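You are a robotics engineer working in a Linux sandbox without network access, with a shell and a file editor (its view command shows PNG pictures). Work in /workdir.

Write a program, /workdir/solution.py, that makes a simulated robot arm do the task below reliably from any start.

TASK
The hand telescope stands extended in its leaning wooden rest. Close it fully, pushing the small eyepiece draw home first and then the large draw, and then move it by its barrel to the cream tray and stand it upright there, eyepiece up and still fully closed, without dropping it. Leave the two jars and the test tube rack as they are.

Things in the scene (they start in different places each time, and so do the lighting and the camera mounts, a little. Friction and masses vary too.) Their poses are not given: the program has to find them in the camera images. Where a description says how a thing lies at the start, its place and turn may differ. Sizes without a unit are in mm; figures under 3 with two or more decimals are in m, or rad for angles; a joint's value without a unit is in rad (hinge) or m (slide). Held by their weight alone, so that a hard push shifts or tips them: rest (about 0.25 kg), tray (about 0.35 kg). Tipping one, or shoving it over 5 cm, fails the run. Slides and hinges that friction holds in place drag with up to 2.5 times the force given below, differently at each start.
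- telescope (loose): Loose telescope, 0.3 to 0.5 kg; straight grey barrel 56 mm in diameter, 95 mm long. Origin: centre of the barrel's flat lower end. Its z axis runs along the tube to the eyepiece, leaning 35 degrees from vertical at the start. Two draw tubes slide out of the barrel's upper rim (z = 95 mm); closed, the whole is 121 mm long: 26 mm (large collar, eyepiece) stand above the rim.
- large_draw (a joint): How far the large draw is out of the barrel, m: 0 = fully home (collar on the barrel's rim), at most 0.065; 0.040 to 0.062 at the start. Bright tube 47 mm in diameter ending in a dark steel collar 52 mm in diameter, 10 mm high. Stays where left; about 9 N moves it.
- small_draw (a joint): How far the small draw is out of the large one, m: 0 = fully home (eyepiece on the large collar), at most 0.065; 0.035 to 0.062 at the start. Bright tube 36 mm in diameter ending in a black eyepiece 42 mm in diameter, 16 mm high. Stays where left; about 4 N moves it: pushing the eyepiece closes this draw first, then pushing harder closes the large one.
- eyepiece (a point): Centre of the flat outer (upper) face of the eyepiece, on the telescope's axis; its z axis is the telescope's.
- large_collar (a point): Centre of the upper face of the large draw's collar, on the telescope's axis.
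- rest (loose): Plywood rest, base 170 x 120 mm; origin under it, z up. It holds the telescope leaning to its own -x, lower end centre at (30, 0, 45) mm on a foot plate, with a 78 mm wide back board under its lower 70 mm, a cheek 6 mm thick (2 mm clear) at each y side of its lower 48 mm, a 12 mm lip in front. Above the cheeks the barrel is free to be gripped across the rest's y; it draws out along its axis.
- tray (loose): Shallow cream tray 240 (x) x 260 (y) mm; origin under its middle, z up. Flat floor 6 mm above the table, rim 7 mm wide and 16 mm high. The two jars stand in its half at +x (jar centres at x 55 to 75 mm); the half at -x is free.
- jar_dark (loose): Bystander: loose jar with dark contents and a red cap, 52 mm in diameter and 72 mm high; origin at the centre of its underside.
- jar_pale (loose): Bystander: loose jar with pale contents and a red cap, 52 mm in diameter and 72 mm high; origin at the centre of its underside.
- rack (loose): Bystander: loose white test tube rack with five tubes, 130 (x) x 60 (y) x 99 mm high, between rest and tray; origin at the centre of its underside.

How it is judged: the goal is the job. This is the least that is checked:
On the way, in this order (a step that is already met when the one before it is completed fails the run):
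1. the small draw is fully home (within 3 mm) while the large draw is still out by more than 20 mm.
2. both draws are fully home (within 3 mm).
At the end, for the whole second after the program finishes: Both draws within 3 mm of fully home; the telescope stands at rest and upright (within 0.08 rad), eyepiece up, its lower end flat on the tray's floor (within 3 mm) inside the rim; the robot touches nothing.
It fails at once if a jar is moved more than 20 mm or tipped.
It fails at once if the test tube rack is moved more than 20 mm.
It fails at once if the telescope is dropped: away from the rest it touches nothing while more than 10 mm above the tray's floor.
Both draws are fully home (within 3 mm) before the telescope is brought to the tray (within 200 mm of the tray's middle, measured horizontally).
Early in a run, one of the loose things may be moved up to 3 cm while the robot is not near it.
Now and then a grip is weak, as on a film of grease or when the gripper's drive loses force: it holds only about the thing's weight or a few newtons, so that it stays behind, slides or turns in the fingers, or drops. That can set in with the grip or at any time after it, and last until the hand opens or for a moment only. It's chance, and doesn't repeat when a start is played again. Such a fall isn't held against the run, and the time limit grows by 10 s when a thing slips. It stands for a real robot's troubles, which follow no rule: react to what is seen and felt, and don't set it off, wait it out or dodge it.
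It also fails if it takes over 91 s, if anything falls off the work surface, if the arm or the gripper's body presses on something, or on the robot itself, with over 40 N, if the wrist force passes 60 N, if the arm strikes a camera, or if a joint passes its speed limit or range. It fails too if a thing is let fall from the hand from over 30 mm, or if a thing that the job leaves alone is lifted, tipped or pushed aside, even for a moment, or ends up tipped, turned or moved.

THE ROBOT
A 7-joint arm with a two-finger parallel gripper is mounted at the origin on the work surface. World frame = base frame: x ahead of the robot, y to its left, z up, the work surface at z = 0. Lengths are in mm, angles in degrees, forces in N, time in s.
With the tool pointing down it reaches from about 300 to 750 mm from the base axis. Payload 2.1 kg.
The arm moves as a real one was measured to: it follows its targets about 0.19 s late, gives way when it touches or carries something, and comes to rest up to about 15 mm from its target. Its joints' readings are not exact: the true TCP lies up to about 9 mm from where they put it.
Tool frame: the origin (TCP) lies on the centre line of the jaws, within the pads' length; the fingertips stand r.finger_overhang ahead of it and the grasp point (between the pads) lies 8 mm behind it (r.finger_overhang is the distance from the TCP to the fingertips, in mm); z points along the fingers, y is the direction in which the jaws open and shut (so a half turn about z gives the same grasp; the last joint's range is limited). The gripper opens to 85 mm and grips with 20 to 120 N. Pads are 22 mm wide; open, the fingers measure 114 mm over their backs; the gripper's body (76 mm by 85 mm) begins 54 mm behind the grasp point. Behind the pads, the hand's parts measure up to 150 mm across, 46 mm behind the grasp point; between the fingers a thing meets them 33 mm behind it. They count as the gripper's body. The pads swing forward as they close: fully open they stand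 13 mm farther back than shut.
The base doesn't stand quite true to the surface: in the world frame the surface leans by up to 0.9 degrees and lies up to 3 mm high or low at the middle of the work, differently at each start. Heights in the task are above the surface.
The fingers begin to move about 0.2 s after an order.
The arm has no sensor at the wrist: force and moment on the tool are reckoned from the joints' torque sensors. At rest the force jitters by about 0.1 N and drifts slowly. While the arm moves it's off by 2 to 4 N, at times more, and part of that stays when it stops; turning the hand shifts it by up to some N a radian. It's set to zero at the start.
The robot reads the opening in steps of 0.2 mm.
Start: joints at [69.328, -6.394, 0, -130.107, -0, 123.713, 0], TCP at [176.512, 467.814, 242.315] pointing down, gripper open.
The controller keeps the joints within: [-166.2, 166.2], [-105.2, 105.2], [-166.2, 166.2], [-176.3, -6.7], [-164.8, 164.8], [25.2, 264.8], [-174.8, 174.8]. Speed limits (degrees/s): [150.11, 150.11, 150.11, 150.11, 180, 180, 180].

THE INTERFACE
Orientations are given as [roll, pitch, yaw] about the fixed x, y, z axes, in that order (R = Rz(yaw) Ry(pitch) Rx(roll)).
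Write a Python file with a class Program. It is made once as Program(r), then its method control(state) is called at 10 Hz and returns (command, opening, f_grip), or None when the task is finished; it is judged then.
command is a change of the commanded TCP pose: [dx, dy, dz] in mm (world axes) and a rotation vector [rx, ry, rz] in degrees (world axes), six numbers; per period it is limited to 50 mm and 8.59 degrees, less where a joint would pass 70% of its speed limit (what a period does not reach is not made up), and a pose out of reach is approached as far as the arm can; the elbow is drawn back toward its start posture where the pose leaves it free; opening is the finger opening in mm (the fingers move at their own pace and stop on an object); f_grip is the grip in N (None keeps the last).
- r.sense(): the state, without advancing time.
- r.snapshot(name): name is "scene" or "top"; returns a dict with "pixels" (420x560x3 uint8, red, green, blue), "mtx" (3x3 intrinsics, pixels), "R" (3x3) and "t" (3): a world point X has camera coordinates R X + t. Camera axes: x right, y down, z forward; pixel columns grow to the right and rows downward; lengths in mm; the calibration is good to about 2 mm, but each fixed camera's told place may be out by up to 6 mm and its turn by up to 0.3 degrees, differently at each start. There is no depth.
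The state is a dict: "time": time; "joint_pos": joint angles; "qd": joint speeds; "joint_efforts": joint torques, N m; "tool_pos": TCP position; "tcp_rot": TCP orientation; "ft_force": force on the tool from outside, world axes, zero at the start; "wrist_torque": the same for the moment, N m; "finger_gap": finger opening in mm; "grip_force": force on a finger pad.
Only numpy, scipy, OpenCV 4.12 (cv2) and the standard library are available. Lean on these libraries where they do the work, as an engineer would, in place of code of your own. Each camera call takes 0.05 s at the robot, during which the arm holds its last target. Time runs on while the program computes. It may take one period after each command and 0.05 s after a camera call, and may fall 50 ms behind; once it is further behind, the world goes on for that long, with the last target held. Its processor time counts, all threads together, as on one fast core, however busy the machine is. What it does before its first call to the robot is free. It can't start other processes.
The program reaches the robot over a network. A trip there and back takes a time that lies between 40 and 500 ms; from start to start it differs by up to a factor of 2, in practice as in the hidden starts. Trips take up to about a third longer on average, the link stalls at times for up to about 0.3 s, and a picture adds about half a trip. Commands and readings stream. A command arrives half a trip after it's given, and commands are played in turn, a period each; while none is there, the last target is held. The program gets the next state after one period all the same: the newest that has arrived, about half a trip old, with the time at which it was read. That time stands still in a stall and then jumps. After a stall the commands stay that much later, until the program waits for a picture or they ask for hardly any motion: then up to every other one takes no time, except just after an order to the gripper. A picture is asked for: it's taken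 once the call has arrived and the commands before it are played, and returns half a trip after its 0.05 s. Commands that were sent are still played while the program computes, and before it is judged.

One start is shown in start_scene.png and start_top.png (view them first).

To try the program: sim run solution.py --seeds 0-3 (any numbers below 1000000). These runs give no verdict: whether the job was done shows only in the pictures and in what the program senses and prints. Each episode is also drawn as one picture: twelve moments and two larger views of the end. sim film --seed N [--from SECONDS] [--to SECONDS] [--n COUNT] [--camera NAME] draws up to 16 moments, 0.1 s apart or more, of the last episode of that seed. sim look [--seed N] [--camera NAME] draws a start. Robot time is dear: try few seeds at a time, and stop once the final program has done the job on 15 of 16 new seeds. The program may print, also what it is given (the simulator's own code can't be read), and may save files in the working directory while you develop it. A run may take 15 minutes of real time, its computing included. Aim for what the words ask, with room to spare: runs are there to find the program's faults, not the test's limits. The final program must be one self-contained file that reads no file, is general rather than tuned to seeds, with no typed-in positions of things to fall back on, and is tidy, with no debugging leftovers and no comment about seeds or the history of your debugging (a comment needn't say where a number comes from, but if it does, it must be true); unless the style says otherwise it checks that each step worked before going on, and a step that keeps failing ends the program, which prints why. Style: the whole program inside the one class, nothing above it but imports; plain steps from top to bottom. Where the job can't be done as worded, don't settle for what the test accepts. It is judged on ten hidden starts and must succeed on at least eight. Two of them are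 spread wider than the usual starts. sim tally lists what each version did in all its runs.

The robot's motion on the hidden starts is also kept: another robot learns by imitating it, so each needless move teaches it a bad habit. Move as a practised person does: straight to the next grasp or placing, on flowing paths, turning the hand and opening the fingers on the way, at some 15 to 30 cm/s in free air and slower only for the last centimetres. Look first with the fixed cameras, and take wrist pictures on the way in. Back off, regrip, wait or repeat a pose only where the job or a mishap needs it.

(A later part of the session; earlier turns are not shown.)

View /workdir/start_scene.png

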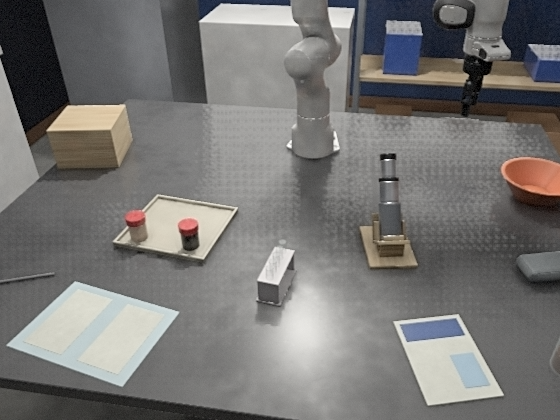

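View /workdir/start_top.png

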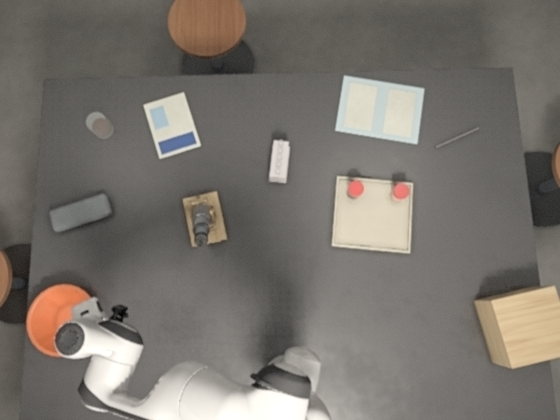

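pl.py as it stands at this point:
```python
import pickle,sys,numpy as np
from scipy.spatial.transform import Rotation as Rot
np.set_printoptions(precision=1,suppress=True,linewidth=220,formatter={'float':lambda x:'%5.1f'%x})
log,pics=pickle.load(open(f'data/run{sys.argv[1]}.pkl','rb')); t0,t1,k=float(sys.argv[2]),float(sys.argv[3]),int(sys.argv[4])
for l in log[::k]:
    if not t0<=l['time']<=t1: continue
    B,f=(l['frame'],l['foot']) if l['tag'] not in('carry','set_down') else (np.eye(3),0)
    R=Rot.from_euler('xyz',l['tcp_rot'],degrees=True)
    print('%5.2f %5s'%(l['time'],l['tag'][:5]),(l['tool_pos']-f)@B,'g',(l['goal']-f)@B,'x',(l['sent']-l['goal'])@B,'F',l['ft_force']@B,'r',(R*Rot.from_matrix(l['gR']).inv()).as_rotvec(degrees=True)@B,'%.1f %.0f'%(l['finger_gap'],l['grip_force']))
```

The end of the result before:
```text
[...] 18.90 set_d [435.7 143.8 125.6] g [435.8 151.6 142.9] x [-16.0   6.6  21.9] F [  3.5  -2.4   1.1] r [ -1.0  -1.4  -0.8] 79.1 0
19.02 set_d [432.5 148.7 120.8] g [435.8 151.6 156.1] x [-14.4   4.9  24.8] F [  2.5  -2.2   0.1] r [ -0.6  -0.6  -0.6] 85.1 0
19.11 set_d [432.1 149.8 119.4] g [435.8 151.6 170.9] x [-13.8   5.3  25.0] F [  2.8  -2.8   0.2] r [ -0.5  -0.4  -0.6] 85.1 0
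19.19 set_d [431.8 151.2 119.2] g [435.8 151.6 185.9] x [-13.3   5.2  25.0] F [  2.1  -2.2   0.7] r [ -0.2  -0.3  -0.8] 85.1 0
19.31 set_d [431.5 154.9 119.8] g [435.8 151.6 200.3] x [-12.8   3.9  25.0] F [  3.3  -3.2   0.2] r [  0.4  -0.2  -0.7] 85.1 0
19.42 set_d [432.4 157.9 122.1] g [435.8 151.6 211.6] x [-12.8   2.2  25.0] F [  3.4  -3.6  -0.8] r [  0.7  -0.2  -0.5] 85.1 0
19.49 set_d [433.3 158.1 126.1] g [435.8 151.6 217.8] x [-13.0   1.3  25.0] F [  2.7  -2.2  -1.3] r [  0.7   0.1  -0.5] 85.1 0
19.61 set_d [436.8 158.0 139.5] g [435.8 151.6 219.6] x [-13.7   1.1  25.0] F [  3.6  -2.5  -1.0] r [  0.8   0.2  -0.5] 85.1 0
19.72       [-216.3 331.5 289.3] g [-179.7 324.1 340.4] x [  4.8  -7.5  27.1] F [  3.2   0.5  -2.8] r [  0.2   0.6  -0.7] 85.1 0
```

View /workdir/pics/film_30_5.png

```bash
cd /workdir; python3 - <<'E'
import pickle,numpy as np
np.set_printoptions(precision=1,suppress=True,linewidth=220,formatter={'float':lambda x:'%6.1f'%x})
log,pics=pickle.load(open('data/run5.pkl','rb'))
for l in log[30::4]: print('%.1f'%l['time'],l['tag'][:5],l['joint_pos'],l['qd'])
for p in pics: print(p['name'],p['state']['time'],p['state']['finger_gap'],p['state']['qd'])
E
python3 pl.py 6 3 30 2
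```

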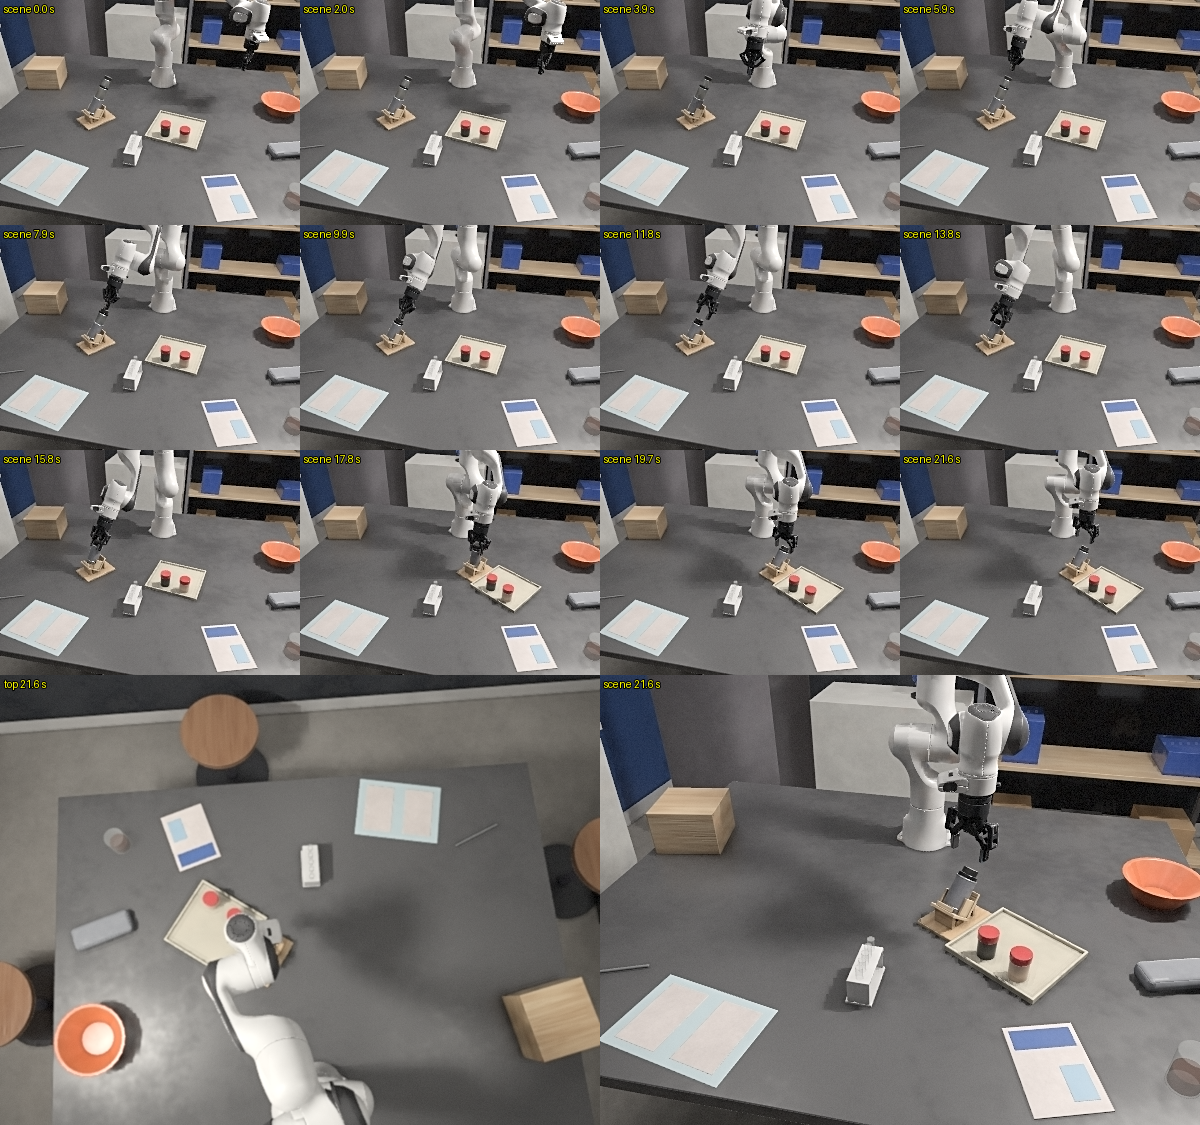

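```text
4.1 reach [  14.1  -29.0  -17.6 -147.6  -20.2  133.4   21.3] [ -28.8  -10.0   -3.4   -9.2   -5.1    6.8    7.2]
4.5 reach [   0.3  -33.1  -19.4 -151.5  -22.1  136.6   23.8] [ -34.7   -9.6   -4.4   -9.4   -3.1    8.0    5.1]
5.4 push_ [ -11.4  -34.5  -18.5 -157.6  -22.5  143.9   24.8] [  -0.5   -0.0    0.3    0.0    0.0   -0.0   -0.1]
5.7 push_ [ -12.1  -33.1  -17.9 -157.6  -22.3  145.8   24.8] [  -5.8   12.1    4.8   -0.5    0.9   15.5    0.0]
6.2 push_ [ -15.6  -26.7  -15.2 -158.4  -22.2  154.7   24.8] [  -8.8   14.7    6.8   -1.8   -0.1   19.7    0.1]
6.6 push_ [ -18.4  -23.9  -12.7 -158.7  -21.6  158.5   24.8] [  -4.4    0.3    5.4   -0.3    3.2    0.2    0.1]
7.0 push_ [ -20.7  -22.4  -10.5 -159.1  -21.1  161.2   24.8] [  -7.4    7.4    6.1   -1.1    0.1   12.2   -0.1]
7.4 push_ [ -24.3  -18.6   -7.5 -159.4  -21.1  166.9   24.8] [ -11.8   12.7    9.9   -0.2    0.0   17.7    0.1]
7.8 push_ [ -27.7  -15.4   -4.7 -159.4  -21.1  171.1   24.8] [  -3.9    1.9    3.7   -0.0    0.0    0.8   -0.1]
8.2 push_ [ -30.8  -13.4   -2.0 -159.4  -22.3  173.7   26.0] [ -12.8    8.1   10.3    0.9  -10.3   10.7    9.0]
8.5 push_ [ -38.7   -9.8    4.2 -158.4  -31.3  178.0   33.7] [ -35.5   11.0   26.7    5.0  -49.6   12.9   42.0]
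9.0 push_ [ -53.4   -3.7   13.4 -152.1  -69.6  181.5   67.2] [  -9.0   17.2   -0.2   22.6 -100.5    1.8   92.9]
9.4 push_ [ -53.9    0.7   12.8 -146.4  -89.5  181.8   86.3] [   0.7    0.7   -1.3    1.1   -1.2    1.1    1.3]
9.8 push_ [ -52.8    0.9   11.7 -146.1  -91.3  181.9   88.1] [   3.0    0.3   -2.9    1.2   -7.4   -0.1    7.4]
10.2 push_ [ -51.9    0.9   10.7 -145.9  -91.7  181.9   88.8] [   2.5    0.1   -1.9   -1.2   21.2   -0.3  -18.3]
10.6 push_ [ -50.8   -0.2   10.2 -148.5  -77.0  181.9   74.5] [  -0.1   -3.6    0.0    0.2  -29.5    0.4   27.6]
11.4 grip_ [ -49.8   -0.7    9.1 -148.5  -79.9  181.9   77.4] [   0.2    0.2   -0.1   -0.0    0.1    0.0   -0.0]
11.8 grip_ [ -49.7   -0.7    8.9 -148.2  -84.1  181.9   81.1] [  -0.1   -0.1   -1.4    5.7  -61.7    0.2   57.9]
12.2 grip_ [ -49.5    0.8    8.6 -143.5 -106.5  181.9  103.4] [   1.0   12.0   -0.0   15.0  -37.0   -0.1   38.5]
12.6 grip_ [ -49.5    7.1    9.1 -138.0 -114.1  181.5  111.0] [  -3.6   15.9    7.7   11.9  -11.9   -5.0   12.2]
13.0 grip_ [ -52.9   11.5   13.6 -135.0 -117.7  179.5  114.3] [ -11.1    4.7   12.5    3.3   -5.8   -3.9    4.4]
13.4 grip_ [ -57.0   11.8   17.6 -134.6 -118.6  178.6  114.8] [  -8.5   -0.2    7.7    0.0    0.0   -0.9   -0.2]
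13.8 grip_ [ -59.9   12.2   20.5 -134.6 -118.7  177.7  114.8] [  -6.5    2.1    7.5    0.3   -1.4   -3.5    0.1]
14.2 grip_ [ -62.0   13.0   22.9 -134.6 -119.0  176.8  114.8] [  -5.0    1.1    5.5    0.1    0.0   -1.5   -0.1]
14.6 carry [ -64.1   13.2   24.8 -134.5 -119.1  176.6  114.6] [  -4.3    0.5    4.0   -0.0    0.1    0.1   -1.5]
15.0 carry [ -65.5   13.4   26.2 -134.5 -119.1  176.5  114.0] [  -2.7    0.2    2.4   -0.1   -0.0    0.2   -2.6]
15.4 carry [ -65.8   12.8   26.2 -135.8 -109.2  176.7  103.9] [   1.7   -8.0   -5.2  -12.7   99.4    4.3  -96.9]
15.8 carry [ -65.8    8.3   27.8 -141.7  -65.8  177.1   63.8] [  -5.5  -14.4   20.6  -14.3  124.7   -0.7 -107.3]
16.2 carry [ -62.4   -0.6   34.6 -149.4  -22.8  173.6   31.9] [  37.4  -31.0   -0.1  -23.2   76.2  -18.7  -38.2]
16.6 carry [ -45.4  -11.2   32.6 -154.2   -4.4  159.0   27.8] [  28.1  -10.9   -2.2   -0.0   20.1  -31.9    2.1]
17.0 carry [ -35.4  -12.6   32.6 -153.2    0.1  149.6   33.0] [  25.4    0.2    1.0    2.3    5.2  -13.7   22.0]
17.4 carry [ -26.1  -11.8   35.7 -152.8    0.5  147.5   45.4] [  20.8    7.0   10.4    4.1    0.3   -1.2   33.4]
17.8 set_d [ -19.3   -7.3   37.9 -149.2   -3.9  146.8   58.6] [   8.5   10.3   -0.3    8.9  -16.5   -1.0   22.7]
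18.2 set_d [ -15.2   -5.5   34.1 -147.7   -7.2  146.3   61.8] [  11.6    2.7  -12.9    2.0    0.1   -0.9   -0.1]
18.6 set_d [ -11.3   -4.2   29.6 -146.4   -6.0  145.2   60.6] [   8.8    3.2  -10.6    3.7    6.1   -2.8   -4.8]
19.0 set_d [  -7.6   -1.6   26.9 -145.3   -0.1  144.2   57.5] [  10.7    4.8   -8.7    1.2    1.2   -0.1   -0.1]
19.4 set_d [  -3.6   -1.3   23.6 -144.7    1.8  143.9   56.4] [   9.0   -1.9   -8.9    5.1    4.0   -8.6   -4.3]
top 0.4667 85.491 [   0.1    0.2   -0.0   -0.0   -0.1    0.0   -0.1]
scene 0.8917 85.491 [  -0.0   -0.1    0.0   -0.0    0.0    0.0    0.0]
scene 5.1667 0.0 [  -3.2    0.7    4.0   -0.9   -0.1    1.8   -0.1]
scene 11.2167 85.077 [   1.5   -0.2   -1.6    0.0    0.7    0.0   -0.5]
scene 20.2 85.077 [   3.1   -1.7   -2.7    0.3   -0.0   -1.9   -0.0]
 3.18 reach [-27.1  36.2 319.5] g [  2.9   0.0 268.3] x [  1.5   2.3   2.0] F [  2.4  -1.2  -0.1] r [  4.5   2.8  10.2] 0.0 0
 3.92 push_ [  0.9  -0.9 274.9] g [  3.0  -1.2 259.5] x [  3.0   1.9   3.0] F [  1.9  -2.9  -0.5] r [ -0.2   1.5   0.3] 0.0 0
 4.12 push_ [  1.2  -0.9 274.9] g [  2.5  -0.5 245.4] x [  3.7   1.3   2.5] F [  1.8  -2.8  -0.8] r [ -0.1   2.6   0.2] 0.0 0
 4.32 push_ [  4.0  -1.1 270.3] g [  2.2  -0.0 231.2] x [  2.9   1.3   2.5] F [  2.1  -2.8   0.5] r [ -0.0   3.1   0.1] 0.0 0
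 4.53 push_ [  4.7  -1.8 255.2] g [  2.1   0.0 227.7] x [ -0.1   0.6  -0.5] F [  2.6  -3.7   0.8] r [ -0.1   2.0  -0.0] 0.0 0
 4.72 push_ [  3.0  -1.7 239.4] g [  2.1   0.0 227.7] x [ -5.0  -1.4  -6.3] F [  1.8  -2.9  -0.0] r [ -0.2   0.8   0.0] 0.0 0
 4.92 push_ [  0.9  -0.9 230.5] g [  1.9   0.0 220.7] x [ -5.1  -1.4  -6.2] F [  2.5  -3.9   6.9] r [ -0.3   1.0   0.1] 0.0 4
 5.12 push_ [  0.6  -0.7 230.5] g [  1.9  -0.1 213.6] x [ -5.1  -1.4  -6.2] F [  2.8  -4.1   6.6] r [ -0.3   1.6   0.1] -0.0 3
 5.33 push_ [  1.2  -0.5 229.6] g [  1.6  -0.2 204.4] x [ -5.6  -1.5  -6.8] F [  2.8  -3.9   9.4] r [ -0.4   1.9   0.1] -0.0 4
 5.53 push_ [  2.1   0.1 224.9] g [  0.8  -0.5 193.3] x [ -7.7  -2.3  -9.1] F [  3.6  -3.5   9.9] r [ -0.3   2.1   0.0] -0.0 4
 5.72 push_ [  2.0   0.1 216.9] g [  0.3  -0.6 182.1] x [ -9.3  -2.9 -10.8] F [  3.9  -2.6   9.7] r [ -0.3   2.3   0.1] -0.0 4
 5.91 push_ [  1.2  -0.1 206.7] g [  0.3  -0.6 178.1] x [-13.0  -4.4 -14.8] F [  5.7  -2.5   9.1] r [ -0.2   1.8   0.1] -0.0 4
 6.12 push_ [ -0.3  -0.7 194.0] g [  0.9  -0.4 178.1] x [-19.5  -6.9 -21.7] F [  7.3  -2.2   9.9] r [ -0.1   0.7   0.1] -0.0 4
 6.33 push_ [ -2.6  -1.9 183.9] g [  1.8   0.1 171.0] x [-19.6  -6.9 -21.5] F [  7.3  -1.9   9.1] r [ -0.2   0.9   0.0] -0.0 4
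 6.53 push_ [ -4.0  -2.4 179.1] g [  2.9   0.7 163.9] x [-19.5  -6.9 -21.3] F [  7.2  -3.6  11.9] r [ -0.5   1.6   0.0] -0.0 6
 6.72 push_ [ -3.9  -2.4 175.4] g [  3.2   0.9 154.8] x [-18.0  -6.3 -19.6] F [  8.1  -2.0  11.7] r [ -0.5   2.1   0.0] -0.0 6
 6.92 push_ [ -3.8  -2.5 168.7] g [  3.0   1.0 143.6] x [-16.3  -5.7 -17.7] F [  7.0  -2.3  12.6] r [ -0.5   2.6  -0.0] -0.0 6
 7.11 push_ [ -3.6  -2.5 161.0] g [  2.7   1.1 132.4] x [-16.3  -5.7 -17.5] F [  6.0  -3.2  13.0] r [ -0.4   3.0  -0.1] -0.0 6
 7.32 push_ [ -3.6  -2.5 151.6] g [  2.6   1.1 132.3] x [-19.0  -6.8 -20.2] F [  6.4  -1.8  13.5] r [ -0.3   2.1  -0.1] -0.0 6
 7.52 push_ [ -3.7  -2.6 141.5] g [  2.5   1.1 132.3] x [-23.9  -8.8 -25.1] F [  6.6  -2.9  12.1] r [ -0.3   1.1  -0.2] -0.0 6
 7.70 push_ [ -2.7  -1.4 136.5] g [  2.1   0.8 132.3] x [-25.1  -9.3 -26.2] F [  7.2  -2.9  17.3] r [ -0.3   0.6  -0.2] -0.0 8
 7.92 push_ [ -2.8  -1.3 136.4] g [  1.9   0.5 135.4] x [-18.3  -6.6 -19.1] F [  7.9  -3.1  19.5] r [ -0.3   0.3  -0.2] -0.0 9
 8.12 push_ [ -2.8  -1.3 136.4] g [  1.9   0.3 141.5] x [ -4.6  -1.2  -4.8] F [  7.9  -3.3  20.3] r [ -0.4  -0.3  -0.2] -0.0 10
 8.32 push_ [ -2.6  -1.1 136.6] g [ -3.2  -1.4 144.0] x [  2.3   1.6   2.4] F [  6.5  -3.0  15.8] r [ -0.4   2.2  -0.2] -0.0 7
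 8.49 push_ [ -2.2  -0.8 137.0] g [ -3.2  -1.4 144.0] x [  2.3   1.6   2.4] F [  4.1  -2.4   4.6] r [ -0.3   2.2  -0.2] -0.0 2
 8.72 push_ [ -0.2  -0.8 138.2] g [ -3.2  -1.4 144.0] x [  2.3   1.6   2.4] F [  3.1  -2.7   0.9] r [ -0.4   1.3  -0.0] 0.0 0
 8.93 push_ [ -2.1   0.6 139.2] g [ -3.2  -1.4 144.0] x [  2.2   1.0   2.6] F [  2.6  -3.4   0.5] r [ -0.6   0.0  -0.0] 28.4 0
 9.46 grip_ [ -5.3   3.0 131.2] g [ -6.0   1.0 134.2] x [  2.0   0.4   4.9] F [  3.2  -4.1  -0.7] r [ -0.6   0.3  -0.3] 85.1 0
 9.66 grip_ [ -4.9   2.7 131.2] g [ -2.8   0.5 126.0] x [  1.2   0.1   6.1] F [  3.5  -3.7  -0.5] r [ -0.5   0.3  -0.2] 85.1 0
 9.81 grip_ [ -4.7   2.8 131.5] g [ -0.3   0.1 113.7] x [  0.7  -0.0   6.5] F [  3.3  -3.6  -0.4] r [ -0.4   0.3  -0.1] 85.1 0
10.06 grip_ [ -4.3   2.4 131.3] g [  0.0   0.0 100.0] x [  0.6  -0.4   6.7] F [  2.2  -1.9   0.4] r [ -0.2   0.2   0.0] 85.1 0
10.24 grip_ [ -3.0  -0.8 128.5] g [  0.0   0.0  86.3] x [  0.4   0.3   6.5] F [  3.4  -2.6   1.0] r [ -0.1   0.2   0.1] 85.1 0
10.45 grip_ [ -5.6  -5.0 118.0] g [  0.0   0.0  78.0] x [  2.5   2.5   6.8] F [  2.3  -2.8   1.3] r [ -0.0   0.5   0.2] 85.1 0
10.66 grip_ [ -6.8  -5.8 103.5] g [ -0.0   0.0  77.0] x [  4.7   4.1   6.8] F [  2.3  -3.6   2.2] r [  0.0   0.7   0.2] 85.1 0
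10.85 grip_ [ -6.7  -4.2  92.0] g [ -0.0   0.0  77.0] x [  6.0   4.2   6.7] F [  3.2  -3.2   0.9] r [ -0.0   0.6   0.2] 85.1 0
11.06 grip_ [ -4.0  -1.6  86.4] g [ -0.0   0.0  77.0] x [  5.5   3.3   6.6] F [  2.1  -3.7   0.9] r [ -0.0   0.4   0.1] 85.1 0
11.23 grip_ [ -1.1  -0.6  85.6] g [ -0.0   0.0  77.0] x [  4.5   3.0   3.4] F [  3.0  -3.2   0.4] r [  0.0   0.1   0.1] 85.1 0
11.45 grip_ [  0.9  -1.1  85.6] g [ -0.0   0.0  77.0] x [  4.3   3.7   0.7] F [  2.7  -3.1   0.8] r [  0.1  -0.0  -0.0] 85.1 0
11.65 grip_ [  1.0  -2.1  84.4] g [ -0.0   0.0  77.0] x [  4.4   4.4  -0.3] F [  2.9  -3.2   0.7] r [  0.2   0.0  -0.1] 85.1 0
11.86 grip_ [ -0.6  -3.0  81.4] g [ -0.0   0.0  77.0] x [  4.7   5.2  -0.4] F [  2.8  -3.2   0.8] r [  0.1   0.1   0.0] 85.1 0
12.04 grip_ [ -0.9  -2.6  79.1] g [ -0.0   0.0  77.0] x [  4.9   5.6  -0.4] F [  2.3  -2.5   1.4] r [  0.1   0.1   0.2] 85.1 0
12.22 grip_ [ -0.5  -1.6  78.3] g [ -0.0   0.0  77.0] x [  4.9   5.6  -0.4] F [  2.1  -3.8   1.1] r [  0.1  -0.0   0.4] 69.3 0
12.46 carry [665.5 140.2 114.1] g [665.5 138.9 112.1] x [  5.9   3.4   1.8] F [ -0.8  -4.1   3.9] r [ -0.1  -0.2   0.6] 53.6 86
12.65 carry [665.5 140.0 113.8] g [662.4 140.0 116.9] x [  6.0   3.0   1.1] F [  0.4  -4.1   3.4] r [ -0.1  -0.3   0.6] 55.5 17
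12.85 carry [665.6 140.0 113.8] g [657.1 141.9 130.0] x [  6.0   2.8   0.9] F [  0.7  -4.1   2.6] r [ -0.2  -0.3   0.6] 55.5 15
13.06 carry [665.6 140.1 113.9] g [659.7 140.9 154.8] x [  6.0   2.7   0.7] F [  0.4  -4.2   1.7] r [ -1.8  -5.2   0.4] 55.5 15
13.23 carry [665.8 140.3 114.2] g [663.7 136.7 183.7] x [  5.8   2.4   0.4] F [  0.9  -5.4   0.9] r [ -3.8 -11.3   0.1] 55.5 15
13.46 carry [667.0 142.2 118.9] g [644.2 118.6 197.3] x [  4.3   1.8  -0.0] F [  1.1  -4.0  -3.8] r [ -4.7 -15.3  -0.5] 53.4 86
13.66 carry [666.4 144.1 133.4] g [608.6  88.5 198.7] x [  1.8   1.2   0.2] F [ -0.2  -2.7  -3.8] r [ -4.5 -13.8  -1.2] 53.4 87
13.86 carry [668.5 136.1 164.5] g [575.7  54.5 195.8] x [  0.6   2.5   1.3] F [  2.9  -3.0  -3.0] r [ -3.8 -11.6  -1.2] 53.4 87
14.05 carry [657.1 118.2 183.9] g [548.0  16.6 189.0] x [  1.1   4.6   2.5] F [  2.2  -2.2  -2.6] r [ -3.8 -11.3  -0.8] 53.4 87
14.26 carry [624.8  87.2 183.9] g [528.0 -25.5 181.3] x [  0.8   5.2   3.5] F [  1.9  -3.0  -3.9] r [ -4.4 -11.6  -0.4] 53.4 87
14.46 carry [587.3  54.3 179.8] g [517.7 -70.9 173.5] x [  0.3   5.7   4.9] F [  0.5  -2.3  -3.7] r [ -4.6 -11.7  -0.1] 53.4 87
14.59 carry [565.3  30.7 177.2] g [517.2 -117.5 165.5] x [ -0.2   5.9   6.1] F [  0.3  -2.1  -3.6] r [ -4.3 -10.6  -0.0] 53.4 87
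14.85 carry [533.6 -23.4 170.6] g [526.5 -163.1 157.5] x [ -0.5   6.1   7.0] F [ -0.3  -2.4  -3.6] r [ -2.9  -6.2  -0.0] 53.4 87
15.04 carry [518.8 -64.2 166.0] g [544.9 -206.0 149.4] x [ -0.6   6.0   7.7] F [  0.6  -4.7  -4.4] r [ -1.9  -3.7  -0.1] 53.4 87
15.26 carry [510.6 -102.1 163.6] g [568.8 -244.7 141.0] x [ -0.0   6.0   8.0] F [  0.1  -1.5  -4.7] r [ -1.1  -2.4   0.1] 53.4 87
15.45 carry [514.3 -143.9 159.4] g [584.0 -265.7 128.5] x [  0.6   6.2   8.1] F [ -0.1  -3.3  -4.6] r [ -0.9  -2.4   0.1] 53.4 87
15.65 carry [527.8 -187.4 152.8] g [585.6 -267.7 112.1] x [  1.2   6.4   8.1] F [ -0.6  -2.5  -3.0] r [ -0.8  -2.2   0.0] 53.4 87
15.86 set_d [550.5 -228.6 144.9] g [585.6 -267.7 103.1] x [  2.0   6.7   8.1] F [  1.2  -3.8  -4.0] r [ -0.9  -2.0  -0.0] 53.4 87
16.06 set_d [570.2 -256.8 132.3] g [585.6 -267.7  96.1] x [  3.5   7.4   9.6] F [  0.1  -3.4  -3.7] r [ -1.2  -1.6  -0.0] 53.4 87
16.26 set_d [577.1 -261.9 113.1] g [585.6 -267.7  89.1] x [  6.1   4.8  11.6] F [  1.7  -4.1  -4.0] r [ -0.9  -0.7   0.1] 53.4 87
16.46 set_d [578.1 -258.3 100.6] g [585.6 -267.7  82.1] x [  7.7   1.3  11.6] F [  1.2  -3.9  -3.5] r [ -0.3   0.0   0.4] 53.4 87
16.64 set_d [580.4 -257.4  96.6] g [585.6 -267.7  75.1] x [  7.7   1.3  11.6] F [  1.5  -3.5  -4.4] r [  0.0   0.1   0.5] 53.4 87
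16.85 set_d [583.3 -259.0  93.4] g [585.6 -267.7  70.6] x [  7.7   1.3  11.6] F [  0.2  -4.1  -3.5] r [  0.3  -0.0   0.4] 53.4 87
17.05 set_d [586.2 -261.6  92.1] g [585.6 -267.7  68.6] x [  7.7   1.3  11.6] F [  0.3  -1.9   2.0] r [  0.5  -0.3   0.2] 53.4 87
17.26 set_d [587.0 -262.5  92.0] g [585.6 -267.7  88.1] x [  7.7   1.3  11.6] F [ -1.0  -1.8   4.6] r [  0.7  -0.4   0.0] 53.4 88
17.43 set_d [587.1 -262.8  92.0] g [585.6 -267.7  88.1] x [  7.7   1.3  11.6] F [ -1.2  -1.7   6.0] r [  0.9  -0.5  -0.1] 53.4 88
17.63 set_d [587.3 -263.1  92.1] g [585.6 -267.7  88.7] x [  7.2  -0.1  10.4] F [ -1.2  -1.8   2.2] r [  1.0  -0.6  -0.1] 53.4 87
17.85 set_d [589.5 -263.0  93.7] g [585.6 -267.7 101.2] x [  5.8  -1.8   8.4] F [  0.6  -2.6  -0.5] r [  1.0  -0.9   0.1] 71.0 0
18.05 set_d [592.4 -263.8  96.2] g [585.6 -267.7 129.2] x [  3.5  -2.3   6.1] F [ -0.0  -3.2  -0.7] r [  0.9  -1.2   0.3] 85.1 0
18.26 set_d [591.9 -265.0  96.2] g [585.6 -267.7 158.6] x [  2.3  -2.1   4.7] F [  0.2  -2.7   0.4] r [  0.7  -1.1   0.6] 85.1 0
18.46 set_d [593.3 -268.3  99.4] g [585.6 -267.7 176.1] x [  1.0  -1.7   4.4] F [  0.6  -3.0  -0.9] r [  0.2  -1.1   0.7] 85.1 0
18.64       [ 58.6 -409.2  39.7] g [ 87.3 -409.9  96.5] x [  2.9  -1.2   3.1] F [  0.5  -3.0  -2.2] r [  0.7  -0.8   0.4] 85.1 0
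```

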